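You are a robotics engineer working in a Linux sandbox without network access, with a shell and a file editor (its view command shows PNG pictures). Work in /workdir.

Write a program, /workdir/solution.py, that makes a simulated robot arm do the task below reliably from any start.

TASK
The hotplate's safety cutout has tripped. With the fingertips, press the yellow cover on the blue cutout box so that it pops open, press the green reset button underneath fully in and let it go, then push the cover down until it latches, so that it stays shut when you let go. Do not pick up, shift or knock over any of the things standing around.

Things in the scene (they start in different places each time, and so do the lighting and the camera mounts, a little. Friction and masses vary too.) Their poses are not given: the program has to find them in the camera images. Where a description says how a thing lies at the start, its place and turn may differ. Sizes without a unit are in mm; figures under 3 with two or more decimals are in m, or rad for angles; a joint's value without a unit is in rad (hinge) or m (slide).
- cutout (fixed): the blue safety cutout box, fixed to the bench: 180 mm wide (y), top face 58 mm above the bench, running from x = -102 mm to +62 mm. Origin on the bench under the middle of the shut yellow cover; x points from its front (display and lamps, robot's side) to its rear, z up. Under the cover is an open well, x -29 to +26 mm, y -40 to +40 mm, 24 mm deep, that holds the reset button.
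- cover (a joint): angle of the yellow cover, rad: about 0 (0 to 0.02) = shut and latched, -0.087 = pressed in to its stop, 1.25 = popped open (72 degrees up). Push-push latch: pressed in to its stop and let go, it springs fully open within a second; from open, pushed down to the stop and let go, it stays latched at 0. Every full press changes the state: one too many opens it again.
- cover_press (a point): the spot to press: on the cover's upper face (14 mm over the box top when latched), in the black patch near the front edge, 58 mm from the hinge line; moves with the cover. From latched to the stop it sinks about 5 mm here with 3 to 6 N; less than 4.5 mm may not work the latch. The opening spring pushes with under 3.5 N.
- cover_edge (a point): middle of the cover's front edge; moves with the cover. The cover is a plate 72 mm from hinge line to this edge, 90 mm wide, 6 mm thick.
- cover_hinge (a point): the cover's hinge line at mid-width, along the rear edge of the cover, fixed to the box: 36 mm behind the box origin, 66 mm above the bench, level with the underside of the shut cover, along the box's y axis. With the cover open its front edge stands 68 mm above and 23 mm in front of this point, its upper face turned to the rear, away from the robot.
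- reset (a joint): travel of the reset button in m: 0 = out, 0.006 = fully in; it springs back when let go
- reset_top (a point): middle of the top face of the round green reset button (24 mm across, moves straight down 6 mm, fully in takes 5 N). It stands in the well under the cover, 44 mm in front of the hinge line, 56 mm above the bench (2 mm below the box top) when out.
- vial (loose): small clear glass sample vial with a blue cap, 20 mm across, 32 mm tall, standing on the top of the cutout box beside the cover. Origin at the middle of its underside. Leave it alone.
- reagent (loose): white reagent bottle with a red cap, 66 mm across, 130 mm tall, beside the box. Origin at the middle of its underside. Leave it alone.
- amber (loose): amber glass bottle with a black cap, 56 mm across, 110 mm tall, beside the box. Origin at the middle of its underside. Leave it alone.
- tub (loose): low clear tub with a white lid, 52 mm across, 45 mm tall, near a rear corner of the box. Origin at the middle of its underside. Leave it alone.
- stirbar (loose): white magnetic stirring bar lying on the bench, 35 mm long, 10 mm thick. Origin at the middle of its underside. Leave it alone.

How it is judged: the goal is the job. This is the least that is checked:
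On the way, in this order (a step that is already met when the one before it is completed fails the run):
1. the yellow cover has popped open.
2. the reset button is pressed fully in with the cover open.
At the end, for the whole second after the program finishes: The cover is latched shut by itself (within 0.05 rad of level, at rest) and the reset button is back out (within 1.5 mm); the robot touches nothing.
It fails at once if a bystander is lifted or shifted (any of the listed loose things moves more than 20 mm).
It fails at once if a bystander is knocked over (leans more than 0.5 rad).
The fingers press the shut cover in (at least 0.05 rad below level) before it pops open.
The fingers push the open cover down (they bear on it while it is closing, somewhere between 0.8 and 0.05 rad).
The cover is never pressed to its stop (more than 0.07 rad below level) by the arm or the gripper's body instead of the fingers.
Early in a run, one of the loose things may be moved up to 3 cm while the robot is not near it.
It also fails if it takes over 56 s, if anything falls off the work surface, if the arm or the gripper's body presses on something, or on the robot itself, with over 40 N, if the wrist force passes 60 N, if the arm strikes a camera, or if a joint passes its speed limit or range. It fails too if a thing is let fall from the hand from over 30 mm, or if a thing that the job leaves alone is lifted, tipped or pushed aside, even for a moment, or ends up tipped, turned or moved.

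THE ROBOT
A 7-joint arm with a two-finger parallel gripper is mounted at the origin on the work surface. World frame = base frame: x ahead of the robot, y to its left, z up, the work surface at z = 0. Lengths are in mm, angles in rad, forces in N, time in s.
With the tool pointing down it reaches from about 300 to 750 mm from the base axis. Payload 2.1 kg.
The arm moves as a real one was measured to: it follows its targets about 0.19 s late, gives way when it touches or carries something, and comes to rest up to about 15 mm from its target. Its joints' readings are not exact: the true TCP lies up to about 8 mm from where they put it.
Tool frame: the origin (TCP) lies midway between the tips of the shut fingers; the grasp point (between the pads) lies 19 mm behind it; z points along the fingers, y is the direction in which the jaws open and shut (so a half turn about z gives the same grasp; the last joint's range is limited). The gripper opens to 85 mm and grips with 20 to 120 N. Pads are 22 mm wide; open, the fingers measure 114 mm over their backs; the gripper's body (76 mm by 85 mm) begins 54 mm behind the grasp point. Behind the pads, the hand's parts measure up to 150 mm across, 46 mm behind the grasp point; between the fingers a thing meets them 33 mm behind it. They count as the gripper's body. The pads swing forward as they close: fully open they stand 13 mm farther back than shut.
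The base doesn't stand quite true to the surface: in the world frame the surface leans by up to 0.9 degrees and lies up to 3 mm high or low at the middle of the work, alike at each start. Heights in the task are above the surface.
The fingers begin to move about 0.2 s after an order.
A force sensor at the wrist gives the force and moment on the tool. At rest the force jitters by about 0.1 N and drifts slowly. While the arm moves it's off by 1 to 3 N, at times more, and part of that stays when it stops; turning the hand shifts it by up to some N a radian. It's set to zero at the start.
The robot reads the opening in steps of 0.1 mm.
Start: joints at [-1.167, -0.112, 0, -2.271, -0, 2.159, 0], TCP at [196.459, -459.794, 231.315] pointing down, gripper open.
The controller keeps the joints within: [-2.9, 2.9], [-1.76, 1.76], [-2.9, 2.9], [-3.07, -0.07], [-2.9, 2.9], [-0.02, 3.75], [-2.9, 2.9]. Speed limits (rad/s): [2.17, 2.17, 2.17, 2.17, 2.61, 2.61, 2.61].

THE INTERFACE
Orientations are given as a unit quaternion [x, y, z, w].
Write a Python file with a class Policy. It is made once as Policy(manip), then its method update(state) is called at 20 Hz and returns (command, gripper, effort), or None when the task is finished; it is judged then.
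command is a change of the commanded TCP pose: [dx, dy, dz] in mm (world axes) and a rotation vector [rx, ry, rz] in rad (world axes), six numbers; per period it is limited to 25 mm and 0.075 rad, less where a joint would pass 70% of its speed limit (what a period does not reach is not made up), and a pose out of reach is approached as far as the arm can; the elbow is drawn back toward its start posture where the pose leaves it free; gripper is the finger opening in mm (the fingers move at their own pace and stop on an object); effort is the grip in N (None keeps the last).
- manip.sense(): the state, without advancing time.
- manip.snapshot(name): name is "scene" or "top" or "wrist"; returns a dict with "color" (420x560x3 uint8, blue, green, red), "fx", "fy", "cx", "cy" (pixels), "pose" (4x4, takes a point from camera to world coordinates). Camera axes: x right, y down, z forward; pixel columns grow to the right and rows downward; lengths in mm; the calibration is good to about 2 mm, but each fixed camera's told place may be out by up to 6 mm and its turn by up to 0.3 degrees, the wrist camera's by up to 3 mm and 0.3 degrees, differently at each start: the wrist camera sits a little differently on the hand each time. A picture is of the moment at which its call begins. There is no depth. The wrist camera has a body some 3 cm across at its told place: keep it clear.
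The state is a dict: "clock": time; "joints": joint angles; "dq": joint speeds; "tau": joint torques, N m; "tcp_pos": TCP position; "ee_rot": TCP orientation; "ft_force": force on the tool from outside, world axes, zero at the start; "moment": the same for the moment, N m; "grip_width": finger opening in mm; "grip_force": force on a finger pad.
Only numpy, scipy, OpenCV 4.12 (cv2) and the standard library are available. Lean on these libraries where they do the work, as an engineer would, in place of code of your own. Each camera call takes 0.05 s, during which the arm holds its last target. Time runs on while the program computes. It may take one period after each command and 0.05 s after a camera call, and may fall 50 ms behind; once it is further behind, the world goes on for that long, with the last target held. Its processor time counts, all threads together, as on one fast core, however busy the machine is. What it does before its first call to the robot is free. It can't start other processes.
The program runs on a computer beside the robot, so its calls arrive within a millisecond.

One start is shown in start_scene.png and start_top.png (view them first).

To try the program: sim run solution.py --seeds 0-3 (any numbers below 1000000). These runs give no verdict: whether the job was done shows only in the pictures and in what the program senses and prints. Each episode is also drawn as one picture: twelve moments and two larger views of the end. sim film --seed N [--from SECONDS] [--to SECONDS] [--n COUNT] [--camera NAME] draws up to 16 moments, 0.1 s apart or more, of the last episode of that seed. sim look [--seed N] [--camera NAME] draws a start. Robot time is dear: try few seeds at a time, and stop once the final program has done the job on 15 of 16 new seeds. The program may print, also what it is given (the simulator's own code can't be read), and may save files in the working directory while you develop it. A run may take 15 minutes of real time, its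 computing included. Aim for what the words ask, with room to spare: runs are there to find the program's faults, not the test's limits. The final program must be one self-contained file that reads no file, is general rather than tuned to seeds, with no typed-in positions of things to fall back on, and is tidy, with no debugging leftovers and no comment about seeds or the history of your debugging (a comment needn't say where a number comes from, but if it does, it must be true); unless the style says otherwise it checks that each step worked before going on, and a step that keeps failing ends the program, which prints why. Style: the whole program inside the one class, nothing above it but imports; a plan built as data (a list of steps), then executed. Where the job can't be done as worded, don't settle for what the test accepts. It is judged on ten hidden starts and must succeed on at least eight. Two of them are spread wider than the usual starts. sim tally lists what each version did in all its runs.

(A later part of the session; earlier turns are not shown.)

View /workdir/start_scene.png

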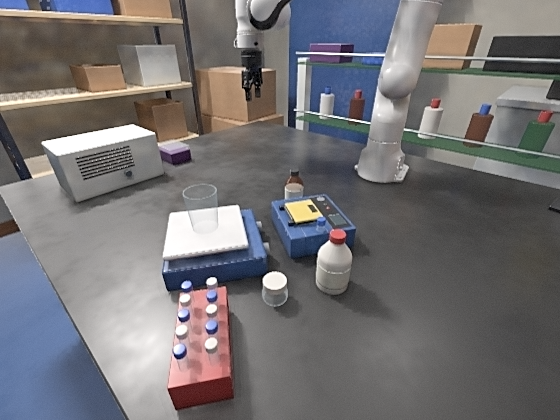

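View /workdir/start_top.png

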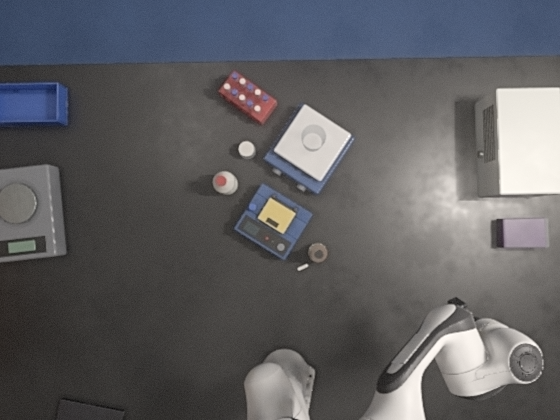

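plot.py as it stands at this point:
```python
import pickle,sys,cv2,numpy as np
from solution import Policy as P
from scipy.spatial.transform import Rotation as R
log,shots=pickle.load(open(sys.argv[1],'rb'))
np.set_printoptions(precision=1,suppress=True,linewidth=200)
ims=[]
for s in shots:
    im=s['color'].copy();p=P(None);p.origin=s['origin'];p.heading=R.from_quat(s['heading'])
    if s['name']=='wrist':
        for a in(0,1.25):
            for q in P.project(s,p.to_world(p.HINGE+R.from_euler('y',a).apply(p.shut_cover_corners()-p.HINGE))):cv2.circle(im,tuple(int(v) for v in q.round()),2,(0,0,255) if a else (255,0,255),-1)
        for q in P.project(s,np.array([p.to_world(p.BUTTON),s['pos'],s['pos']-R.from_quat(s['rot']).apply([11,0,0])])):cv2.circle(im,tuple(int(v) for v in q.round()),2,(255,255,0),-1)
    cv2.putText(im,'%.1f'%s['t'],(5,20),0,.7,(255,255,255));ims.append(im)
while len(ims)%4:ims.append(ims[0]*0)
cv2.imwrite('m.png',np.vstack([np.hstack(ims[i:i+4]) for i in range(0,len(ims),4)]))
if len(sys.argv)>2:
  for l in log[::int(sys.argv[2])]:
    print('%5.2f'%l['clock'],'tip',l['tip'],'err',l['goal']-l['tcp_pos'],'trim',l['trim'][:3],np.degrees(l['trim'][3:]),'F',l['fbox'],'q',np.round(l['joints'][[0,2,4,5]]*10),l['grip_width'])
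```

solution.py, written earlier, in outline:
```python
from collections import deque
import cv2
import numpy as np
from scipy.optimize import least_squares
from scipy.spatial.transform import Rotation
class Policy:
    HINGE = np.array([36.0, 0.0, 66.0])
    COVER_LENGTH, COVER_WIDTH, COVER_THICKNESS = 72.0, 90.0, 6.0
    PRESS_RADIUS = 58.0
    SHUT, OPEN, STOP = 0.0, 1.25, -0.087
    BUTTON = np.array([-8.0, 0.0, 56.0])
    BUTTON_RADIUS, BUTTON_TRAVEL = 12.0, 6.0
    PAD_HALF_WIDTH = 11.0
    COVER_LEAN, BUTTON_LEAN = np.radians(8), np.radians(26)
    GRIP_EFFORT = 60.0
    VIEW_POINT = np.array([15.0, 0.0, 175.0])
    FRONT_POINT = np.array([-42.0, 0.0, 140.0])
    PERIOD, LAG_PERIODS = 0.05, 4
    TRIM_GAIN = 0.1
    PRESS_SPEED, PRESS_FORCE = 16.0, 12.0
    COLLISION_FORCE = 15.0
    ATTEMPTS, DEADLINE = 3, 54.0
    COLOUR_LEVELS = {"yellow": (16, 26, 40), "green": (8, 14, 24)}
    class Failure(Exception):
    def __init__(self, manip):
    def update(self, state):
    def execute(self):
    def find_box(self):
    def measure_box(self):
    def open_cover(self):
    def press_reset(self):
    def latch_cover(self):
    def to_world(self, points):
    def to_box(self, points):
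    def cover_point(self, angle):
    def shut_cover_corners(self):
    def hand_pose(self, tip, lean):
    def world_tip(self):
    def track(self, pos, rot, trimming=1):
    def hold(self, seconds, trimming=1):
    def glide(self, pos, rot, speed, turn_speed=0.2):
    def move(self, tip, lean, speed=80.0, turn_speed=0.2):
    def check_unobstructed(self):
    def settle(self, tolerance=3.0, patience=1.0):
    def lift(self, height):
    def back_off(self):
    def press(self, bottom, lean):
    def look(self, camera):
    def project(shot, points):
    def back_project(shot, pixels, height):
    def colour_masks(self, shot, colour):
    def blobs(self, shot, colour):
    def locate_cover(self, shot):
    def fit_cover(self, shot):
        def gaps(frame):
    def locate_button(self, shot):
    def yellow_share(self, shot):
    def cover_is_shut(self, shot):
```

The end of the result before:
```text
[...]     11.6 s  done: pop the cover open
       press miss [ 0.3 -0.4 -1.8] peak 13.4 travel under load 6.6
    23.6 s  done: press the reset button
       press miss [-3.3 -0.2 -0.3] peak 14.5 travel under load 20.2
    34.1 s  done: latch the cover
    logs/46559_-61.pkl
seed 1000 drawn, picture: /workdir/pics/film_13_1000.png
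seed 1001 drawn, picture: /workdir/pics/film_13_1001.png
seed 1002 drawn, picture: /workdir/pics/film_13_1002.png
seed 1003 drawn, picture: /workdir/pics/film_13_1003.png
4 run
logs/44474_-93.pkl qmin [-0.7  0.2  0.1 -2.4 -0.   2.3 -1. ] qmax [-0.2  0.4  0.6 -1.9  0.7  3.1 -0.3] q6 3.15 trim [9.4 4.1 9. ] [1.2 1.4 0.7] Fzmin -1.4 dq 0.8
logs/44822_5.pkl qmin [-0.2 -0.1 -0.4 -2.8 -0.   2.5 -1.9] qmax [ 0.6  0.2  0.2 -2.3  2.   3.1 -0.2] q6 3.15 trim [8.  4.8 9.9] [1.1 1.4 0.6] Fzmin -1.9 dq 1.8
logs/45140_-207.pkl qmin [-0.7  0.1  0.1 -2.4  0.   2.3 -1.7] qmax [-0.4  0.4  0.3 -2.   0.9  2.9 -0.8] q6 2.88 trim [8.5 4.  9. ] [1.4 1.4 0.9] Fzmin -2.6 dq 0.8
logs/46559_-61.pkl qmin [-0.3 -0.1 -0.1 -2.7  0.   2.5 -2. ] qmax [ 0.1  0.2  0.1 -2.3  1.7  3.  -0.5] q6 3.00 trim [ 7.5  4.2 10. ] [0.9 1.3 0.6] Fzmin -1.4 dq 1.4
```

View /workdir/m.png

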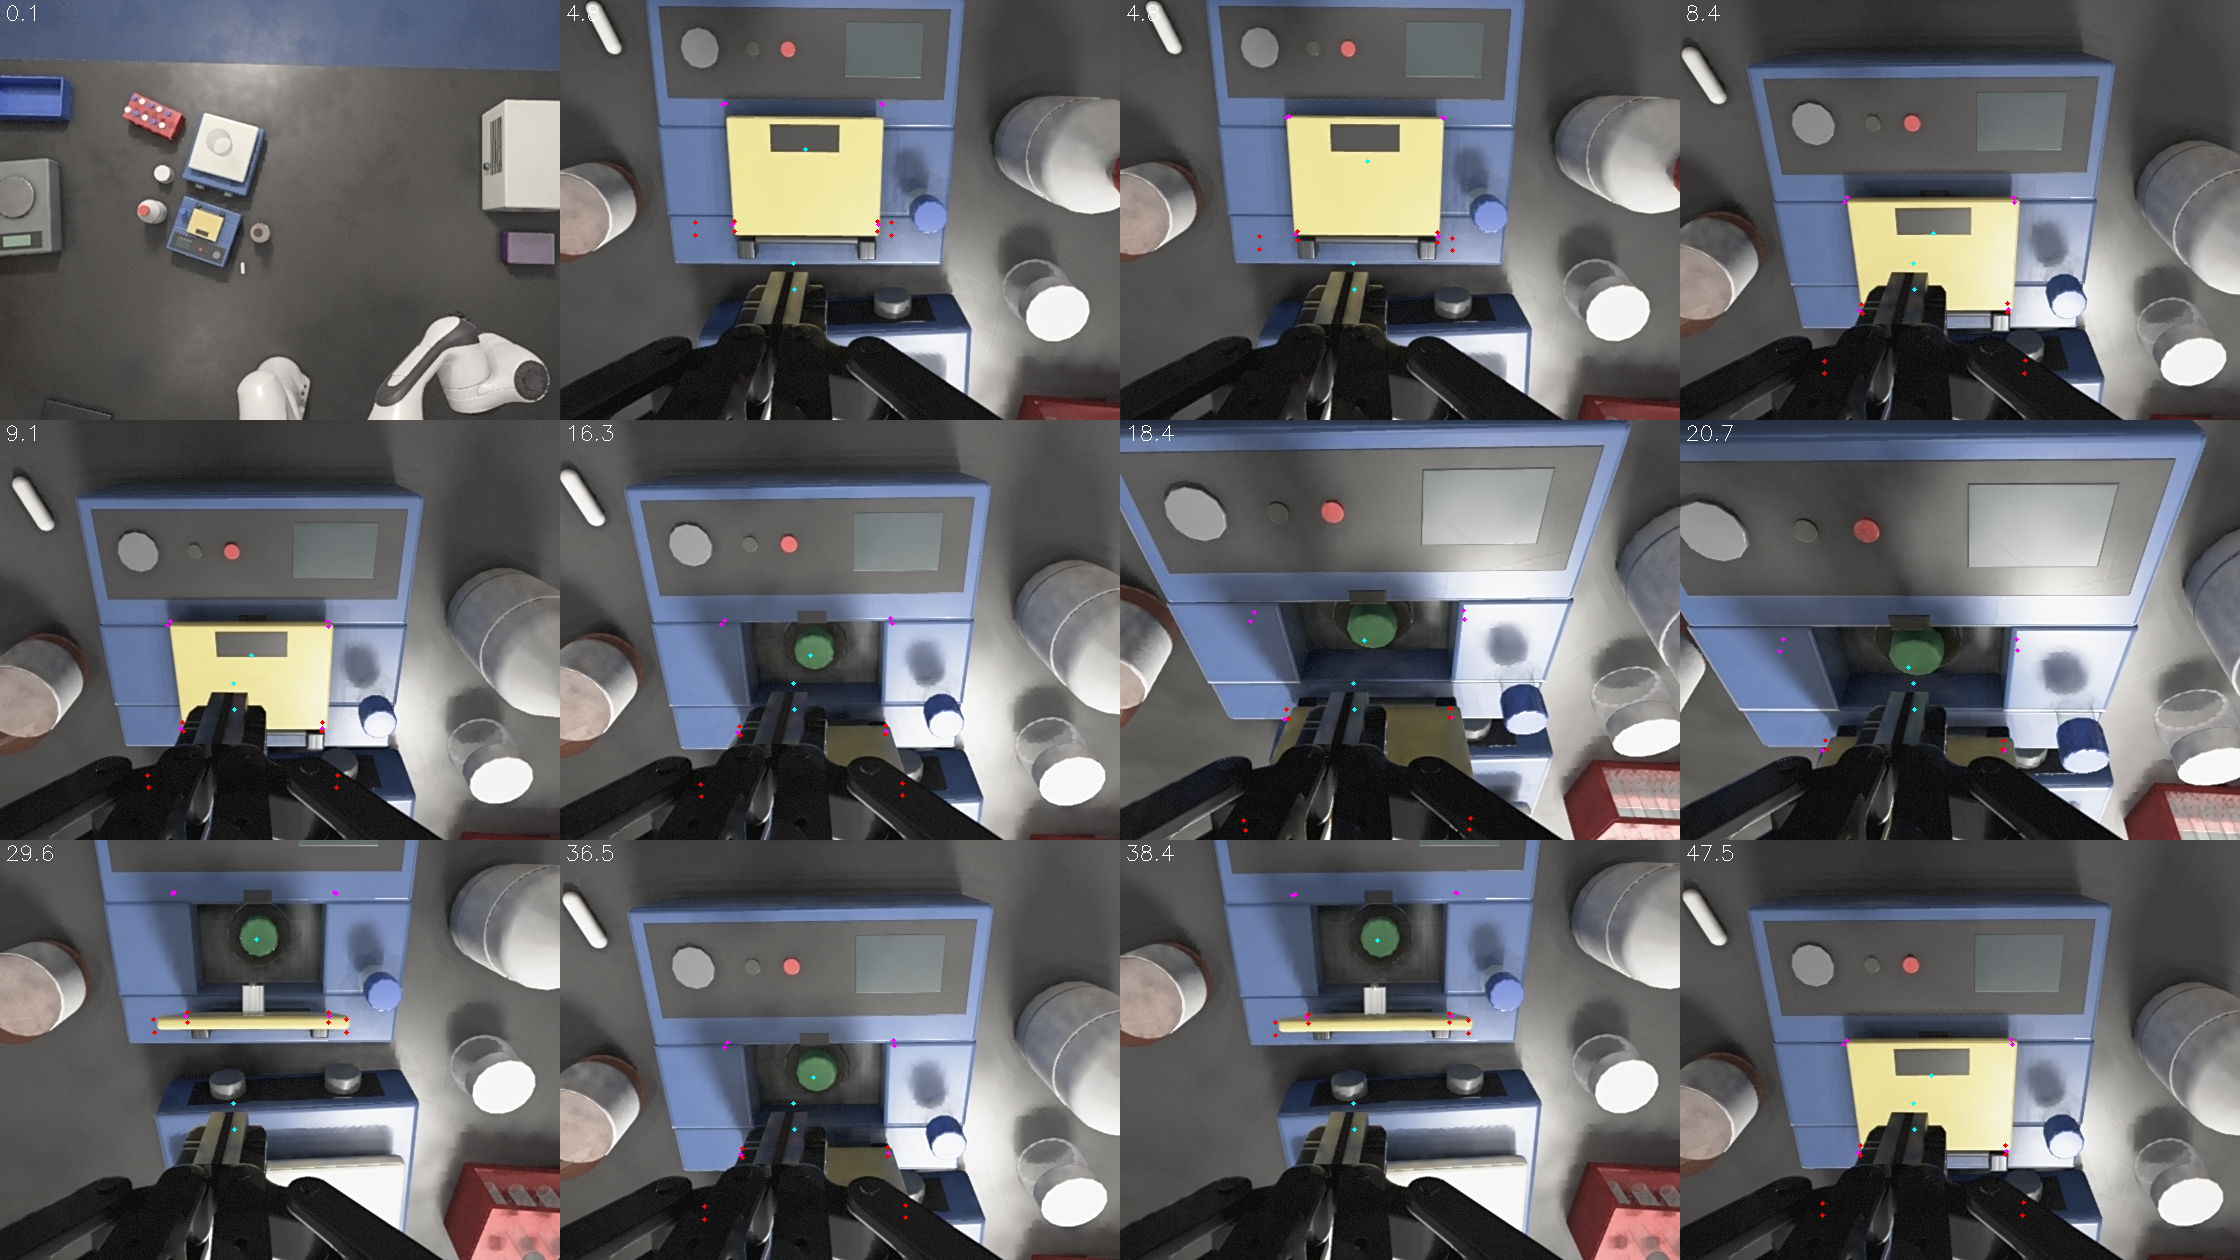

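```bash
cd /workdir; python3 plot.py logs/44822_5.pkl 2 | awk '$1>14 && $1<22' | cut -c1-150; sim film --seed 1000 --from 15 --to 21 --n 8 --camera wrist
```

```text
14.05 tip [-28.7  -2.1 100.6] err [ 2.   4.2 -7.1] trim [ 6.1 -2.4  0.7] [-0.8 -0.9 -0.5] F [-0.8  0.6  0.7] q [ 4. -2. 12. 31.] 0.0
14.15 tip [-28.6  -0.8  99.3] err [ 4.   4.1 -9.8] trim [ 6.1 -1.9  0.4] [-0.8 -0.8 -0.5] F [-1.   0.4 -0.4] q [ 4. -2. 12. 31.] 0.0
14.25 tip [-28.    1.4  96.9] err [  5.4   2.9 -10.8] trim [ 6.4 -1.7 -0.3] [-0.8 -0.8 -0.5] F [-0.4  1.  -0.4] q [ 4. -2. 12. 31.] 0.0
14.35 tip [-26.6   3.5  93.5] err [ 5.5  1.3 -9.7] trim [ 6.9 -1.8 -1. ] [-0.8 -0.8 -0.5] F [-1.5  1.2 -0.1] q [ 4. -2. 13. 31.] 0.0
14.45 tip [-24.6   4.7  89.6] err [ 4.1  0.  -6.6] trim [ 7.5 -1.9 -1.8] [-0.9 -0.8 -0.4] F [-0.9  1.1 -0.4] q [ 4. -2. 14. 31.] 0.0
14.55 tip [-22.4   5.   85.7] err [ 2.  -0.7 -2.7] trim [ 7.9 -2.1 -2.2] [-0.9 -0.8 -0.4] F [-0.9  0.7  0.1] q [ 3. -1. 14. 31.] 0.0
14.65 tip [-20.5   4.6  82.6] err [ 0.  -0.6  0.4] trim [ 8.  -2.3 -2.3] [-0.9 -0.8 -0.4] F [-0.5  0.5  0. ] q [ 3. -1. 14. 31.] 0.0
14.75 tip [-19.2   3.9  80.6] err [-1.4 -0.2  2.4] trim [ 7.7 -2.3 -1.9] [-0.9 -0.8 -0.3] F [-0.7  0.5 -0.8] q [ 3. -1. 14. 31.] 0.0
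14.85 tip [-18.5   3.4  79.7] err [-2.1  0.1  3.3] trim [ 7.3 -2.3 -1.2] [-0.9 -0.9 -0.3] F [-0.7  0.7 -0.4] q [ 3. -1. 14. 31.] 0.0
14.95 tip [-18.3   3.2  79.7] err [-2.4  0.4  3.3] trim [ 6.9 -2.3 -0.6] [-0.9 -0.9 -0.3] F [-0.7  0.7 -0.2] q [ 3. -1. 14. 31.] 0.0
15.05 tip [-18.3   3.   79.8] err [-2.4  0.5  3.3] trim [ 6.4 -2.2  0.1] [-0.9 -0.9 -0.3] F [-0.7  0.8 -0.2] q [ 3. -1. 14. 31.] 0.0
15.15 tip [-18.3   3.   79.8] err [-2.4  0.5  3.2] trim [ 5.9 -2.1  0.7] [-0.8 -1.  -0.3] F [-0.7  0.7 -0.1] q [ 3. -1. 14. 31.] 0.0
15.25 tip [-18.3   3.   79.8] err [-2.4  0.5  3.2] trim [ 5.4 -2.   1.4] [-0.8 -1.  -0.3] F [-0.9  0.8 -0.1] q [ 3. -1. 14. 31.] 0.0
15.35 tip [-18.3   3.1  79.8] err [-2.4  0.4  3.2] trim [ 4.9 -1.9  2. ] [-0.8 -1.1 -0.3] F [-0.7  0.8 -0.2] q [ 3. -1. 14. 31.] 0.0
15.45 tip [-18.3   3.1  79.8] err [-2.4  0.4  3.2] trim [ 4.4 -1.8  2.7] [-0.7 -1.1 -0.3] F [-0.8  0.9 -0.2] q [ 3. -1. 14. 31.] 0.0
15.55 tip [-18.3   3.   79.8] err [-2.4  0.5  3.2] trim [ 3.9 -1.7  3.3] [-0.7 -1.1 -0.2] F [-0.9  0.8 -0.3] q [ 3. -1. 14. 31.] 0.0
15.65 tip [-18.3   3.   79.8] err [-2.4  0.5  3.2] trim [ 3.5 -1.6  4. ] [-0.6 -1.2 -0.2] F [-0.9  0.8 -0.2] q [ 3. -1. 14. 31.] 0.0
15.75 tip [-18.3   3.   79.8] err [-2.4  0.5  3.3] trim [ 3.  -1.5  4.6] [-0.6 -1.2 -0.2] F [-0.9  0.7 -0.2] q [ 3. -1. 14. 31.] 0.0
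15.85 tip [-18.3   3.   79.8] err [-2.4  0.5  3.2] trim [ 2.5 -1.4  5.3] [-0.6 -1.2 -0.2] F [-0.9  0.7 -0.2] q [ 3. -1. 14. 31.] 0.0
15.95 tip [-18.1   3.1  80.1] err [-2.6  0.4  2.9] trim [ 2.  -1.3  5.9] [-0.5 -1.3 -0.1] F [-0.9  0.9 -0.3] q [ 3. -1. 14. 31.] 0.0
16.10 tip [-17.6   3.2  81.1] err [-2.8  0.3  1.2] trim [ 1.4 -1.2  6.3] [-0.5 -1.3 -0.1] F [-0.8  0.4 -0.2] q [ 3. -1. 14. 31.] 0.0
16.20 tip [-17.2   3.2  81.8] err [-2.2  0.4 -1.6] trim [ 0.7 -1.2  6.6] [-0.5 -1.3 -0.1] F [-0.9  0.5 -0. ] q [ 3. -1. 14. 31.] 0.0
16.30 tip [-17.1   3.3  82. ] err [-0.9  0.5 -4.9] trim [ 0.1 -1.2  6.7] [-0.5 -1.2 -0.1] F [-0.8  1.1  0. ] q [ 3. -1. 14. 31.] 0.0
16.40 tip [-18.3   3.7  81.3] err [ 1.9  0.5 -7.7] trim [-0.3 -1.2  6.5] [-0.5 -1.2 -0. ] F [-0.2  0.6 -0.4] q [ 3. -1. 15. 31.] 0.0
16.50 tip [-20.8   4.4  80. ] err [ 6.   0.5 -9.8] trim [ 0.1 -1.2  6. ] [-0.5 -1.2 -0. ] F [-1.3  0.2 -0.4] q [ 3. -1. 15. 31.] 0.0
16.60 tip [-22.5   4.9  79.2] err [  8.9   0.5 -11.6] trim [ 1.2 -1.2  5.1] [-0.5 -1.2 -0. ] F [-1.   0.9  0.1] q [ 3. -1. 15. 31.] 0.0
16.70 tip [-22.2   5.   78.3] err [  9.4   0.5 -12.2] trim [ 2.7 -1.2  3.6] [-0.5 -1.1 -0. ] F [-0.8  0.8  0.3] q [ 3. -1. 16. 31.] 0.0
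16.80 tip [-20.5   4.7  76.4] err [ 12.5   1.3 -11.3] trim [ 4.1 -1.1  2.7] [-0.5 -1.  -0. ] F [-0.6  0.3  0.6] q [ 3. -1. 16. 31.] 0.0
16.90 tip [-18.1   4.6  73.6] err [ 10.1   0.9 -10.1] trim [ 5.3 -1.1  2.7] [-0.5 -1.  -0. ] F [-1.7  0.6 -0.4] q [ 3. -1. 16. 31.] 0.0
17.00 tip [-14.1   4.5  71. ] err [ 6.2  0.3 -9.1] trim [ 6.2 -1.1  2.7] [-0.5 -1.  -0. ] F [-1.5  0.6  0.1] q [ 3. -1. 16. 31.] 0.0
17.10 tip [-10.5   4.4  68.6] err [ 2.6 -0.3 -8.3] trim [ 6.9 -1.1  2.7] [-0.5 -1.  -0. ] F [-1.4  1.1  0.1] q [ 3. -1. 16. 31.] 0.0
17.20 tip [-8.5  4.4 66.3] err [ 0.6 -0.6 -7.5] trim [ 7.1 -1.2  2.7] [-0.5 -1.  -0. ] F [-0.5  0.8 -0.6] q [ 3. -1. 17. 31.] 0.0
17.30 tip [-7.6  4.5 64.2] err [-0.3 -0.8 -7. ] trim [ 7.1 -1.4  2.7] [-0.5 -1.  -0. ] F [-0.   0.4  0.3] q [ 3. -1. 17. 31.] 0.0
17.40 tip [-7.3  4.4 62.4] err [-0.6 -0.8 -6.9] trim [ 7.  -1.5  2.7] [-0.5 -1.  -0. ] F [-0.5  0.6  0.4] q [ 3. -1. 17. 31.] 0.0
17.50 tip [-7.4  3.4 60.9] err [-0.7  0.2 -7. ] trim [ 6.9 -1.5  2.7] [-0.5 -1.  -0. ] F [-1.   1.1  0. ] q [ 3. -1. 17. 31.] 0.0
17.60 tip [-7.7  1.8 59.6] err [-0.7  1.9 -7.2] trim [ 6.7 -1.3  2.7] [-0.5 -1.  -0. ] F [-0.9  1.3  0.5] q [ 3. -1. 17. 31.] 0.0
17.70 tip [-8.   0.4 58.2] err [-0.6  3.3 -7.5] trim [ 6.6 -0.7  2.7] [-0.5 -1.  -0. ] F [-0.6  0.6  0.2] q [ 3. -1. 17. 31.] 0.0
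17.80 tip [-8.3 -0.  56.8] err [-0.4  3.7 -7.6] trim [6.5 0.1 2.7] [-0.5 -1.  -0. ] F [-1.   0.4  0.2] q [ 3. -1. 18. 31.] 0.0
17.90 tip [-8.4  0.3 55.4] err [-0.3  3.5 -7.9] trim [6.4 0.8 2.7] [-0.5 -1.  -0. ] F [-1.2  0.2  1. ] q [ 3. -1. 18. 31.] -0.0
18.00 tip [-8.4  0.2 54.7] err [-0.3  3.5 -8.7] trim [6.4 1.1 2.7] [-0.5 -1.  -0. ] F [-1.6  0.1  1.7] q [ 3. -1. 18. 31.] -0.0
18.10 tip [-8.4  0.2 54.2] err [-0.2  3.5 -9.8] trim [6.4 1.1 2.7] [-0.5 -1.  -0. ] F [-1.4  0.1  2.2] q [ 3. -1. 18. 31.] -0.0
18.20 tip [-8.4  0.2 53.6] err [ -0.2   3.6 -10.8] trim [6.4 1.1 2.7] [-0.5 -1.  -0. ] F [-2.   0.2  3. ] q [ 3. -1. 18. 31.] -0.0
18.30 tip [-8.5  0.2 52.7] err [ -0.2   3.6 -11.5] trim [6.4 1.1 2.7] [-0.5 -1.  -0. ] F [-2.1  0.3  3.3] q [ 3. -1. 19. 31.] -0.0
18.40 tip [-8.5  0.2 51.7] err [ -0.2   3.6 -12.1] trim [6.4 1.1 2.7] [-0.5 -1.  -0. ] F [-2.   0.5  3.5] q [ 4. -2. 19. 31.] -0.0
18.50 tip [-8.5  0.2 50.7] err [ -0.1   3.6 -12.7] trim [6.4 1.1 2.7] [-0.5 -1.  -0. ] F [-2.3  0.4  3.9] q [ 4. -2. 19. 31.] -0.0
18.60 tip [-8.6  0.1 49.8] err [ -0.1   3.6 -13.4] trim [6.4 1.1 2.7] [-0.5 -1.  -0. ] F [-2.9  0.7  4.5] q [ 4. -2. 19. 31.] -0.0
18.70 tip [-8.5  0.1 49.3] err [ -0.1   3.7 -14.6] trim [6.4 1.1 2.7] [-0.5 -1.  -0. ] F [-4.4  0.8  6.7] q [ 4. -2. 19. 31.] -0.0
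18.80 tip [-8.6  0.1 49.3] err [ -0.1   3.7 -16.2] trim [6.4 1.1 2.7] [-0.5 -1.  -0. ] F [-4.7  0.6  8.1] q [ 4. -2. 19. 31.] -0.0
18.90 tip [-8.6  0.2 49.3] err [ -0.    3.7 -17.8] trim [6.4 1.1 2.7] [-0.5 -1.  -0. ] F [-4.7  0.5  8.4] q [ 4. -2. 19. 31.] -0.0
19.00 tip [-8.6  0.1 49.2] err [  0.    3.7 -19.3] trim [6.4 1.1 2.7] [-0.5 -1.  -0. ] F [-5.4  0.5  9.6] q [ 4. -3. 19. 31.] -0.0
19.10 tip [-8.6  0.1 49.1] err [  0.    3.7 -20.8] trim [6.4 1.1 2.7] [-0.5 -1.  -0. ] F [-6.1  0.9 11.3] q [ 5. -3. 19. 31.] -0.0
19.20 tip [-8.6  0.2 49. ] err [  0.    3.7 -21.6] trim [6.4 1.1 2.7] [-0.5 -1.  -0. ] F [-6.4  1.2 12.4] q [ 5. -3. 20. 31.] -0.0
19.30 tip [-8.7  0.1 49. ] err [  0.1   3.7 -21.6] trim [6.4 1.1 2.7] [-0.5 -1.  -0. ] F [-7.2  1.1 13.2] q [ 5. -3. 20. 31.] -0.0
19.40 tip [-8.6  0.1 49. ] err [  0.    3.7 -21.6] trim [6.4 1.1 2.7] [-0.5 -1.  -0. ] F [-8.3  1.4 13.6] q [ 5. -3. 20. 31.] -0.0
19.50 tip [-8.6  0.1 49. ] err [ -0.    3.7 -21.6] trim [6.4 1.1 2.7] [-0.5 -1.  -0. ] F [-8.7  1.9 14.2] q [ 5. -3. 20. 31.] -0.0
19.60 tip [-8.5  0.1 49. ] err [ -0.1   3.7 -21.4] trim [6.4 1.1 2.7] [-0.5 -1.  -0. ] F [-9.8  2.1 14.3] q [ 5. -3. 20. 31.] -0.0
19.70 tip [-8.5  0.1 49. ] err [ -0.7   3.5 -19.9] trim [6.4 1.1 2.7] [-0.5 -1.  -0. ] F [-10.    2.   14.5] q [ 5. -3. 20. 31.] -0.0
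19.80 tip [-8.5  0.1 49. ] err [ -1.6   3.4 -17.1] trim [6.4 1.1 2.7] [-0.5 -1.  -0. ] F [-9.7  1.9 13.9] q [ 5. -3. 20. 31.] -0.0
19.90 tip [-8.6  0.1 49.1] err [ -3.    3.1 -13.2] trim [6.4 1.1 2.7] [-0.5 -1.  -0. ] F [-8.3  1.9 11.9] q [ 5. -4. 20. 31.] -0.0
20.00 tip [-8.6  0.1 49.2] err [-4.6  2.9 -8.4] trim [6.4 1.1 2.7] [-0.5 -1.  -0. ] F [-6.9  1.9  9.9] q [ 5. -4. 20. 31.] -0.0
20.10 tip [-8.6  0.  49.3] err [-6.6  2.6 -2.9] trim [6.4 1.1 2.7] [-0.5 -1.  -0. ] F [-6.4  2.1  9.2] q [ 5. -4. 20. 31.] -0.0
20.20 tip [-8.6 -0.  49.4] err [-8.6  2.2  2.7] trim [6.4 1.1 2.7] [-0.5 -1.  -0. ] F [-5.5  2.4  6.8] q [ 6. -4. 19. 31.] -0.0
20.30 tip [-8.6 -0.1 50. ] err [-10.5   1.9   7.6] trim [6.4 1.1 2.7] [-0.5 -1.  -0. ] F [-3.6  2.   3.9] q [ 6. -4. 19. 31.] -0.0
20.40 tip [-8.6 -0.1 51.8] err [-12.3   1.6  10.7] trim [6.4 1.1 2.7] [-0.5 -1.  -0. ] F [-2.2  2.5  3.3] q [ 6. -4. 19. 31.] -0.0
20.50 tip [-8.6  0.  55.1] err [-13.6   1.2  11.5] trim [6.4 1.1 2.7] [-0.5 -1.  -0. ] F [-0.7  0.3  1.5] q [ 6. -4. 18. 31.] 0.0
20.60 tip [-9.2  0.4 58.4] err [-13.9   0.8  11. ] trim [6.4 1.1 2.7] [-0.5 -1.  -0. ] F [-0.6  1.3  0.2] q [ 6. -4. 18. 31.] 0.0
20.70 tip [-10.9   1.   61.1] err [-12.7   0.4   9.9] trim [6.4 1.1 2.7] [-0.5 -1.  -0. ] F [-0.2  0.5  0.6] q [ 6. -4. 17. 31.] 0.0
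20.80 tip [-12.6   1.9  63.7] err [-10.9  -0.2   7.5] trim [6.4 1.1 2.7] [-0.5 -1.  -0. ] F [-1.1 -0.3  0.1] q [ 5. -4. 17. 31.] 0.0
20.90 tip [-13.9   3.   65.9] err [-9.5 -1.   5.3] trim [6.4 1.1 2.7] [-0.5 -1.  -0. ] F [-0.6  0.4 -0.4] q [ 5. -3. 17. 31.] 0.0
21.00 tip [-14.6   3.6  67.2] err [-8.6 -1.5  3.9] trim [6.4 1.1 2.7] [-0.5 -1.  -0. ] F [-1.   0.6 -0.2] q [ 5. -3. 17. 31.] 0.0
21.10 tip [-15.1   3.8  67.7] err [-8.3 -1.6  4.1] trim [4.8 0.8 3.4] [-0.5 -1.  -0.1] F [-0.6  0.7  0.1] q [ 5. -3. 17. 31.] 0.0
21.20 tip [-15.4   3.6  67.7] err [-8.4 -1.4  6.2] trim [3.2 0.5 4.1] [-0.4 -0.9 -0.2] F [-0.9  0.9 -0.4] q [ 5. -3. 17. 31.] 0.0
21.30 tip [-16.2   3.1  67.9] err [-8.3 -0.9  9.3] trim [1.7 0.4 4.8] [-0.3 -0.9 -0.2] F [-1.3  0.8  0.2] q [ 5. -3. 17. 31.] 0.0
21.40 tip [-17.4   2.4  69.1] err [-8.  -0.2 12.2] trim [0.3 0.3 5.7] [-0.2 -0.8 -0.3] F [-0.9  0.3 -0.5] q [ 5. -3. 16. 31.] 0.0
21.50 tip [-18.8   2.   71.9] err [-7.6  0.4 13.9] trim [-0.9  0.4  6.8] [-0.1 -0.9 -0.3] F [-0.5  1.  -0.5] q [ 5. -3. 16. 31.] 0.0
21.60 tip [-20.2   1.8  76.1] err [-7.1  0.7 14. ] trim [-2.   0.6  7.9] [-0.  -0.9 -0.3] F [-0.1  0.2 -0.5] q [ 5. -3. 15. 31.] 0.0
21.70 tip [-21.6   1.9  81.4] err [-6.3  0.7 12.4] trim [-3.   0.8  8.8] [ 0.1 -1.  -0.4] F [-0.8  0.8  0. ] q [ 5. -3. 14. 31.] 0.0
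21.80 tip [-23.2   2.4  87.1] err [-5.2  0.4  9.4] trim [-3.9  1.   9.5] [ 0.2 -1.  -0.4] F [-0.3  0.1 -0.4] q [ 5. -3. 13. 31.] 0.0
21.90 tip [-25.1   3.1  92.5] err [-3.5 -0.   5.4] trim [-4.5  1.   9.8] [ 0.2 -1.1 -0.4] F [-0.6  1.4  0.5] q [ 5. -3. 13. 31.] 0.0
picture: /workdir/pics/part_1_1000.png
```

```bash
cd /workdir; sim run solution.py --seeds 5000-5007 | grep -v "find the box\|measure the box from close by$\|printed"
```

```text
seed 5000: ran (33.85 s)
  peaks (forces smoothed over 0.04 s; joint_speed as a share of its limit): {'wrist_N': 17.08, 'joint_speed': 0.51}
    11.2 s  done: pop the cover open
    21.9 s  done: press the reset button
    32.5 s  done: latch the cover
seed 5001: ran (36.4 s)
  peaks (forces smoothed over 0.04 s; joint_speed as a share of its limit): {'wrist_N': 15.72, 'joint_speed': 0.41}
    12.2 s  done: pop the cover open
    24.3 s  done: press the reset button
    35.0 s  done: latch the cover
seed 5002: ran (35.45 s)
  peaks (forces smoothed over 0.04 s; joint_speed as a share of its limit): {'wrist_N': 17.05, 'joint_speed': 0.7}
    11.4 s  done: pop the cover open
    23.5 s  done: press the reset button
    34.1 s  done: latch the cover
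seed 5003: ran (35.5 s)
  peaks (forces smoothed over 0.04 s; joint_speed as a share of its limit): {'wrist_N': 16.75, 'joint_speed': 0.42}
    11.7 s  done: pop the cover open
    23.2 s  done: press the reset button
    34.1 s  done: latch the cover
seed 5004: ran (35.4 s)
  peaks (forces smoothed over 0.04 s; joint_speed as a share of its limit): {'wrist_N': 15.32, 'joint_speed': 0.48}
    11.4 s  done: pop the cover open
    23.4 s  done: press the reset button
    34.0 s  done: latch the cover
seed 5005: ran (34.9 s)
  peaks (forces smoothed over 0.04 s; joint_speed as a share of its limit): {'wrist_N': 16.36, 'joint_speed': 0.42}
    11.7 s  done: pop the cover open
    22.4 s  done: press the reset button
    33.5 s  done: latch the cover
seed 5006: ran (34.3 s)
  peaks (forces smoothed over 0.04 s; joint_speed as a share of its limit): {'wrist_N': 17.45, 'joint_speed': 0.6}
    10.3 s  done: pop the cover open
    22.4 s  done: press the reset button
    33.0 s  done: latch the cover
seed 5007: ran (34.8 s)
  peaks (forces smoothed over 0.04 s; joint_speed as a share of its limit): {'wrist_N': 15.73, 'joint_speed': 0.37}
    11.6 s  done: pop the cover open
    22.3 s  done: press the reset button
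    33.5 s  done: latch the cover
seed 5000 drawn, picture: /workdir/pics/film_21_5000.png
seed 5001 drawn, picture: /workdir/pics/film_21_5001.png
seed 5002 drawn, picture: /workdir/pics/film_21_5002.png
seed 5003 drawn, picture: /workdir/pics/film_21_5003.png
seed 5004 drawn, picture: /workdir/pics/film_21_5004.png
seed 5005 drawn, picture: /workdir/pics/film_21_5005.png
seed 5006 drawn, picture: /workdir/pics/film_21_5006.png
seed 5007 drawn, picture: /workdir/pics/film_21_5007.png
8 run
```

```bash
cd /workdir; sim run solution.py --seeds 5008-5015 | grep -v "find the box\|measure the box from close by$\|printed\|done: p"
python3 - <<'E'
import cv2,glob,numpy as np
ims=[cv2.imread(glob.glob(f'pics/film_*_{s}.png')[0]) for s in range(5000,5016)]
w=[cv2.resize(i[675:,:600],(480,360)) for i in ims]
cv2.imwrite('a.png',np.vstack([np.hstack(w[i:i+4]) for i in range(0,16,4)]))
t=[np.hstack([i[:225,300:600],i[225:450,300:600],i[450:675,900:1200]]) for i in ims]
cv2.imwrite('b.png',np.vstack([np.hstack(t[i:i+2]) for i in range(0,16,2)]))
E
```

View /workdir/a.png

View /workdir/b.png

```text
seed 5008: ran (34.8 s)
  peaks (forces smoothed over 0.04 s; joint_speed as a share of its limit): {'wrist_N': 16.36, 'joint_speed': 0.37}
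    33.5 s  done: latch the cover
seed 5009: ran (34.5 s)
  peaks (forces smoothed over 0.04 s; joint_speed as a share of its limit): {'wrist_N': 16.93, 'joint_speed': 0.55}
    33.1 s  done: latch the cover
seed 5010: ran (35.7 s)
  peaks (forces smoothed over 0.04 s; joint_speed as a share of its limit): {'wrist_N': 16.46, 'joint_speed': 0.62}
    34.4 s  done: latch the cover
seed 5011: ran (35.45 s)
  peaks (forces smoothed over 0.04 s; joint_speed as a share of its limit): {'wrist_N': 16.3, 'joint_speed': 0.34}
    34.1 s  done: latch the cover
seed 5012: ran (37.65 s)
  peaks (forces smoothed over 0.04 s; joint_speed as a share of its limit): {'wrist_N': 15.18, 'joint_speed': 0.3}
    36.3 s  done: latch the cover
seed 5013: ran (36.8 s)
  peaks (forces smoothed over 0.04 s; joint_speed as a share of its limit): {'wrist_N': 16.09, 'joint_speed': 0.29}
    35.5 s  done: latch the cover
seed 5014: ran (33.85 s)
  peaks (forces smoothed over 0.04 s; joint_speed as a share of its limit): {'wrist_N': 16.3, 'joint_speed': 0.56}
    32.5 s  done: latch the cover
seed 5015: ran (35.1 s)
  peaks (forces smoothed over 0.04 s; joint_speed as a share of its limit): {'wrist_N': 16.09, 'joint_speed': 0.57}
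    33.8 s  done: latch the cover
seed 5008 drawn, picture: /workdir/pics/film_29_5008.png
seed 5009 drawn, picture: /workdir/pics/film_29_5009.png
seed 5010 drawn, picture: /workdir/pics/film_29_5010.png
seed 5011 drawn, picture: /workdir/pics/film_29_5011.png
seed 5012 drawn, picture: /workdir/pics/film_29_5012.png
seed 5013 drawn, picture: /workdir/pics/film_29_5013.png
seed 5014 drawn, picture: /workdir/pics/film_29_5014.png
seed 5015 drawn, picture: /workdir/pics/film_29_5015.png
8 run
```

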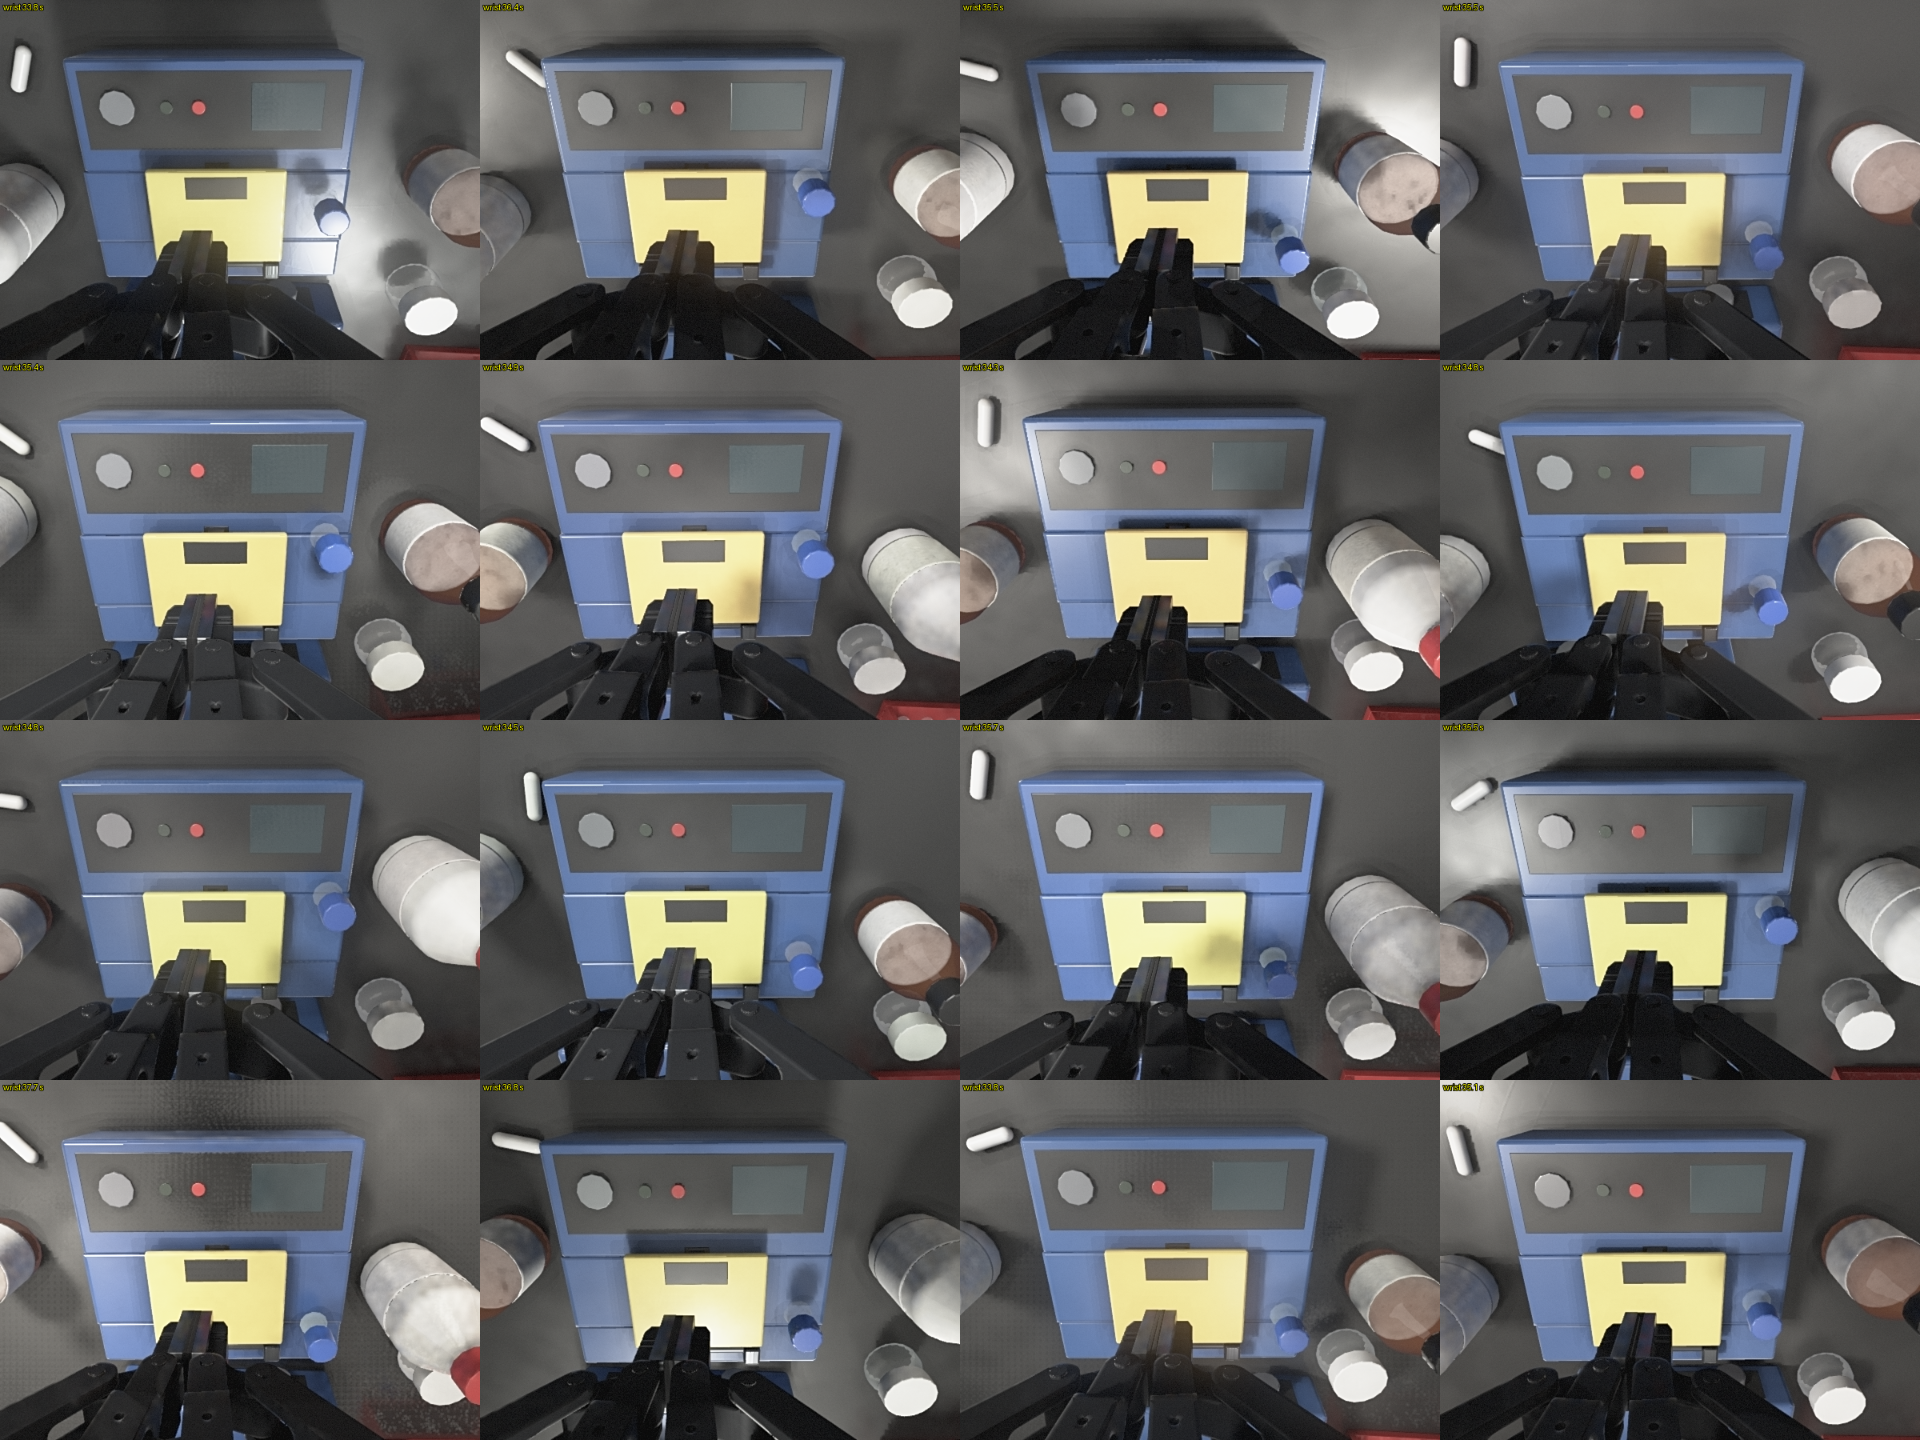

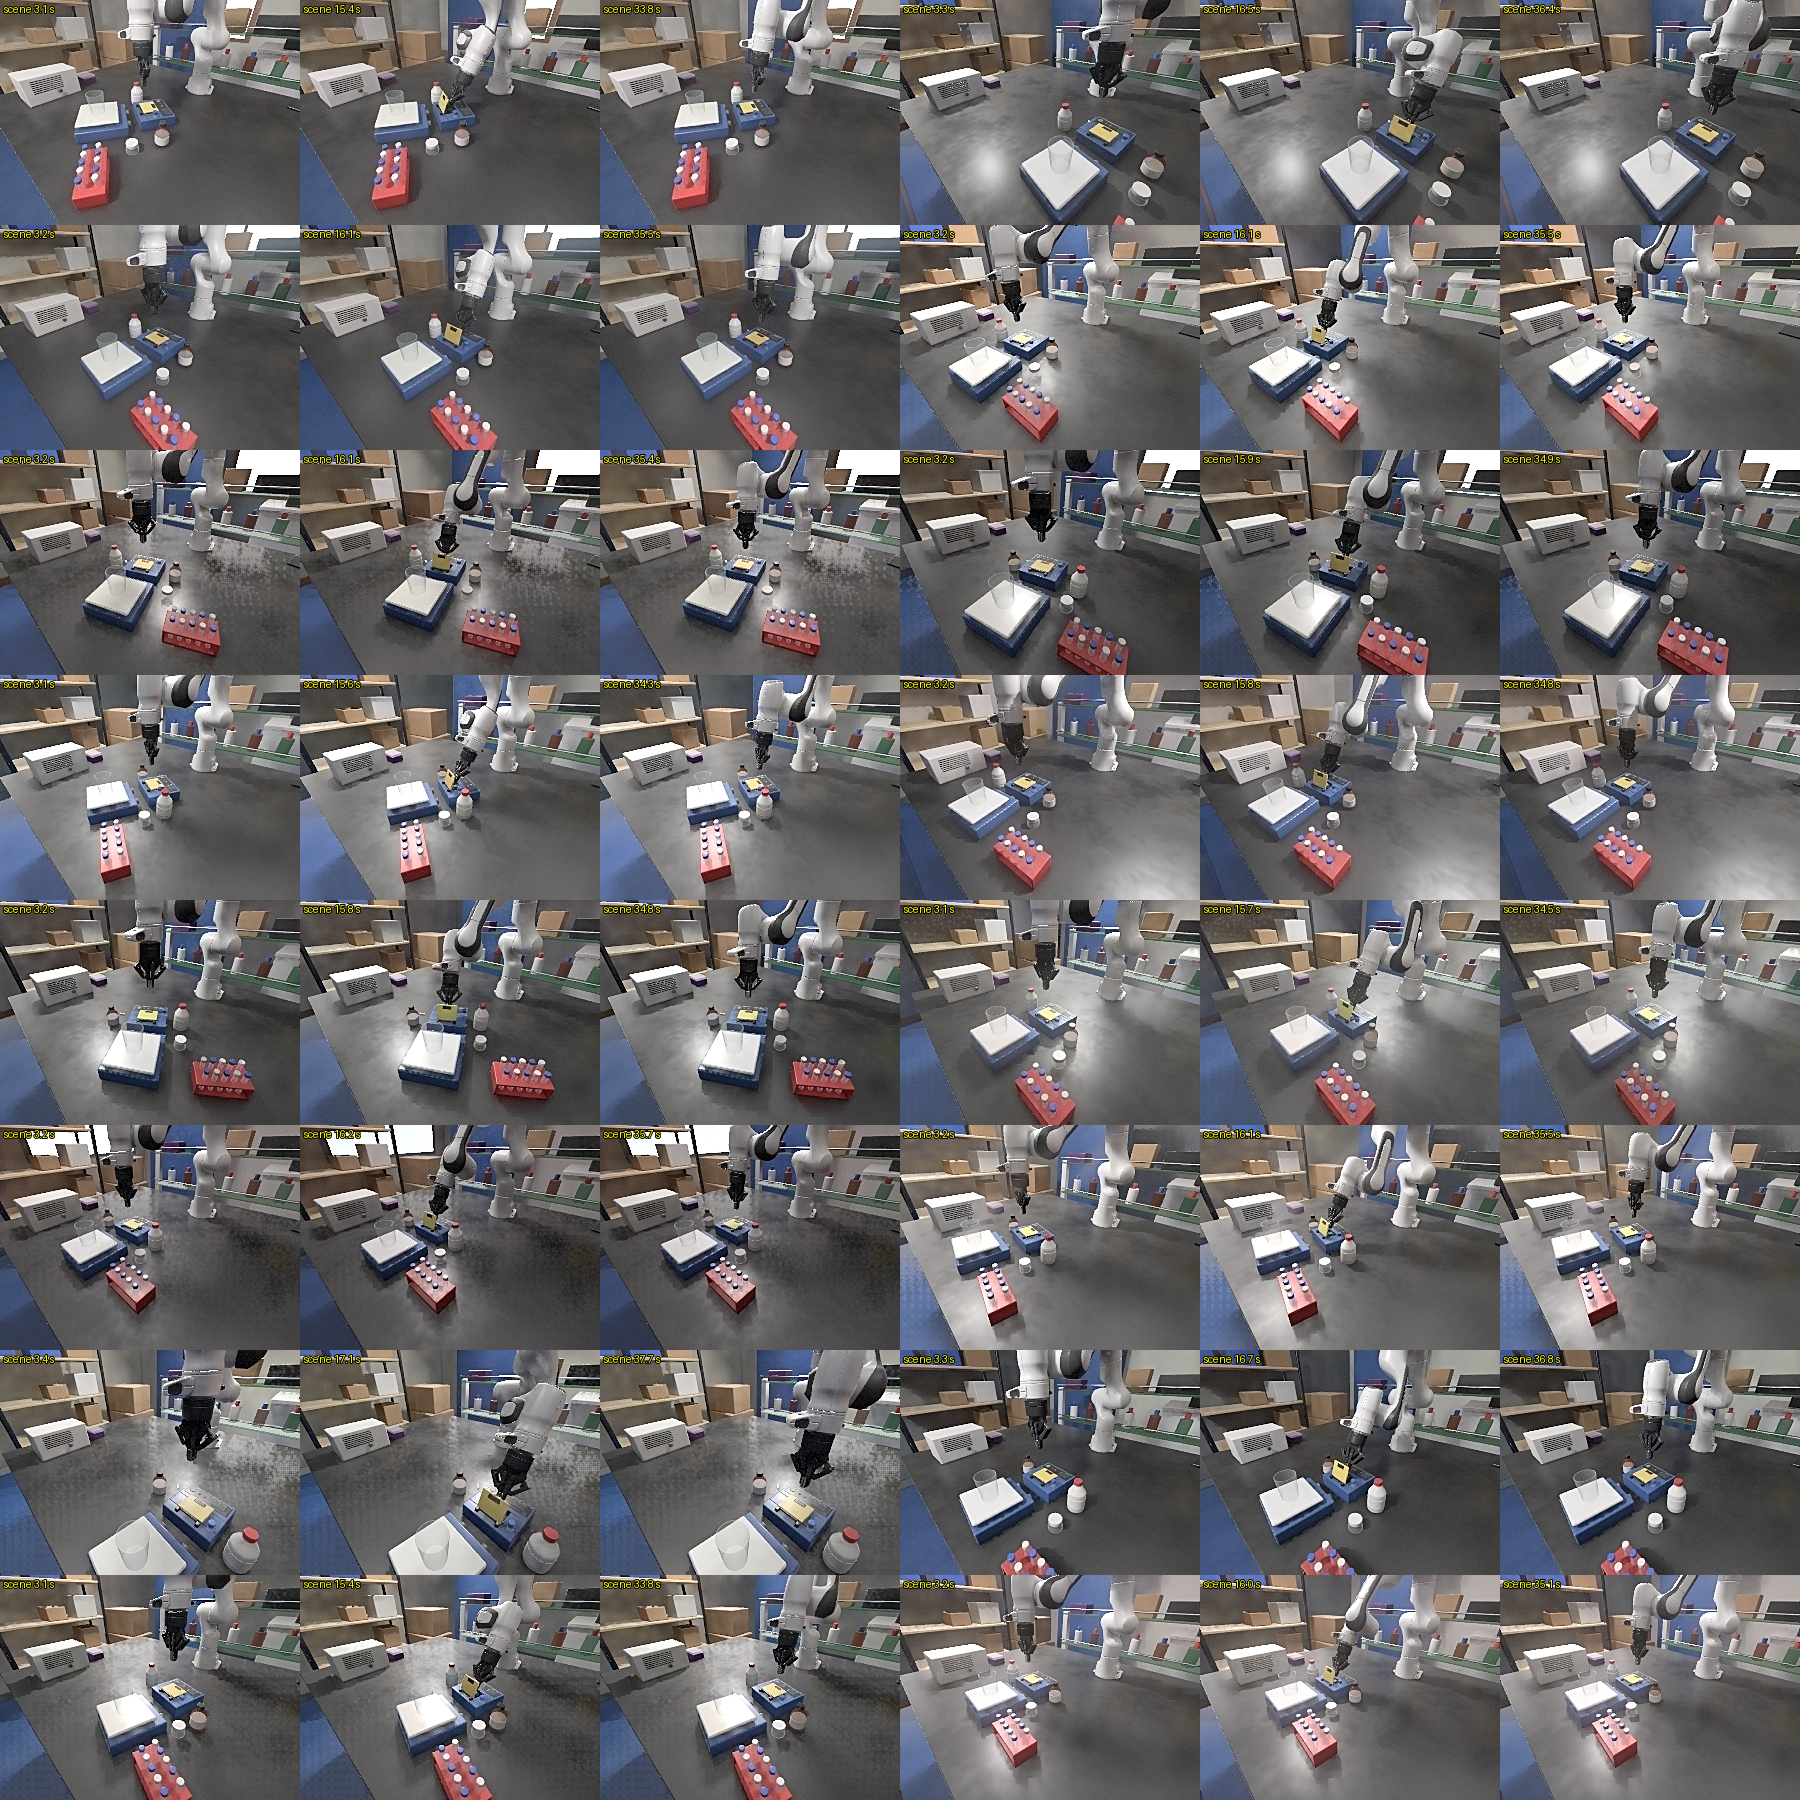

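```bash
cd /workdir; cat > gl.py <<'E'
import cv2,glob,pickle,numpy as np
from solution import Policy as P
from scipy.spatial.transform import Rotation as R
im=cv2.imread(glob.glob('pics/film_*_5013.png')[0])[675:,:600].astype(int)
st=np.minimum(im[...,1],im[...,2])-im[...,0];print(st[220:300:10,190:350:15])
class M:
    def snapshot(s,n):return s.s
m=M();log,sh=pickle.load(open(sorted(glob.glob('logs/*'))[0],'rb'));s=sh[1];v,u=np.mgrid[:420,:560]
for sig in(25,40,60):
  o=[]
  for c in[(245,215),(245,185),(200,215),(245,140),(300,180)]:
    g=np.clip(1.0*np.exp(-((u-c[0])**2+(v-c[1])**2)/2/sig**2),0,1)[...,None]
    col=s['color'].astype(float);dark=(col.max(2,keepdims=True)<130)
    col=col+(250-col)*g*np.where(dark,.35,1)
    p=P(m);p.pos=s['pos'];p.rot=R.from_quat(s['rot']);m.s=dict(s,color=col.astype(np.uint8))
    try:p.fit_cover(p.look('wrist'));o.append(((p.origin-sh[2]['origin']).round(0).tolist(),round((p.heading*R.from_quat(sh[2]['heading']).inv()).magnitude(),2)))
    except P.Failure as e:o.append('X')
  print(sig,o)
E
python3 gl.py
```

```text
[[43 43 44 46 46 47 51 51 52 52 54]
 [69 68 66 11 11 10 10  9 43 62 62]
 [67 66 64  5  4  4  4  4 42 61 60]
 [65 64 63  6  4  4  4  4 41 58 60]
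 [64 62 61 56 54 52 51 50 52 55 58]
 [64 61 57 54 51 49 46 48 50 52 56]
 [60 59 56 52 46 42 38 40 45 50 54]
 [49 57 55 48 41 34 28 30 38 46 51]]
25 ['X', 'X', ([-1.0, 0.0, 2.0], 0.0), ([-1.0, 0.0, 4.0], 0.0), ([-1.0, 0.0, 6.0], 0.0)]
40 ['X', 'X', ([-1.0, 0.0, 0.0], 0.0), ([-1.0, 0.0, 6.0], 0.0), 'X']
60 ['X', 'X', 'X', ([0.0, 0.0, 3.0], 0.0), 'X']
```

```bash
cd /workdir; grep -n "print\|open(\|seed" solution.py; rm -rf dev.py fault.py fault.txt tail.txt probe0.py p0.pkl kin.py sw.py off.py col.py gl.py plot.py summ.py a.png b.png m.png logs __pycache__; ls; sim tally
```

```text
65:            print("Giving up: out of time.")
81:                    print(f"{self.clock:4.1f} s  done: {name}")
84:                    print(f"{self.clock:4.1f} s  attempt {attempt} to {name} failed: {why}")
87:                print(f"Giving up: could not {name}.")
112:        if self.cover_is_open(self.look("wrist")):
121:        if not self.cover_is_open(self.look("wrist")):
388:    def cover_is_open(self, shot):
pics
solution.py
start_scene.png
start_top.png
version 1, probe0.py: 1 runs, on seeds 0; peak wrist force 0 N, highest fall 0 mm, largest shift of a thing to be left alone 0 mm
version 2, dev.py: 1 runs, on seeds 0; peak wrist force 31 N, highest fall 0 mm, largest shift of a thing to be left alone 0 mm
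version 3, dev.py: 3 runs, on seeds 12,30,32; peak wrist force 17 N, highest fall 0 mm, largest shift of a thing to be left alone 0 mm
version 4, dev.py: 3 runs, on seeds 20,36-37; peak wrist force 17 N, highest fall 0 mm, largest shift of a thing to be left alone 0 mm
version 5, fault.py: 1 runs, on seeds 7; peak wrist force 17 N, highest fall 0 mm, largest shift of a thing to be left alone 0 mm
version 6, dev.py: 4 runs, on seeds 1000-1003; peak wrist force 17 N, highest fall 0 mm, largest shift of a thing to be left alone 0 mm
version 7, solution.py as it stands: 16 runs, on seeds 5000-5015; peak wrist force 17 N, highest fall 0 mm, largest shift of a thing to be left alone 0 mm
```

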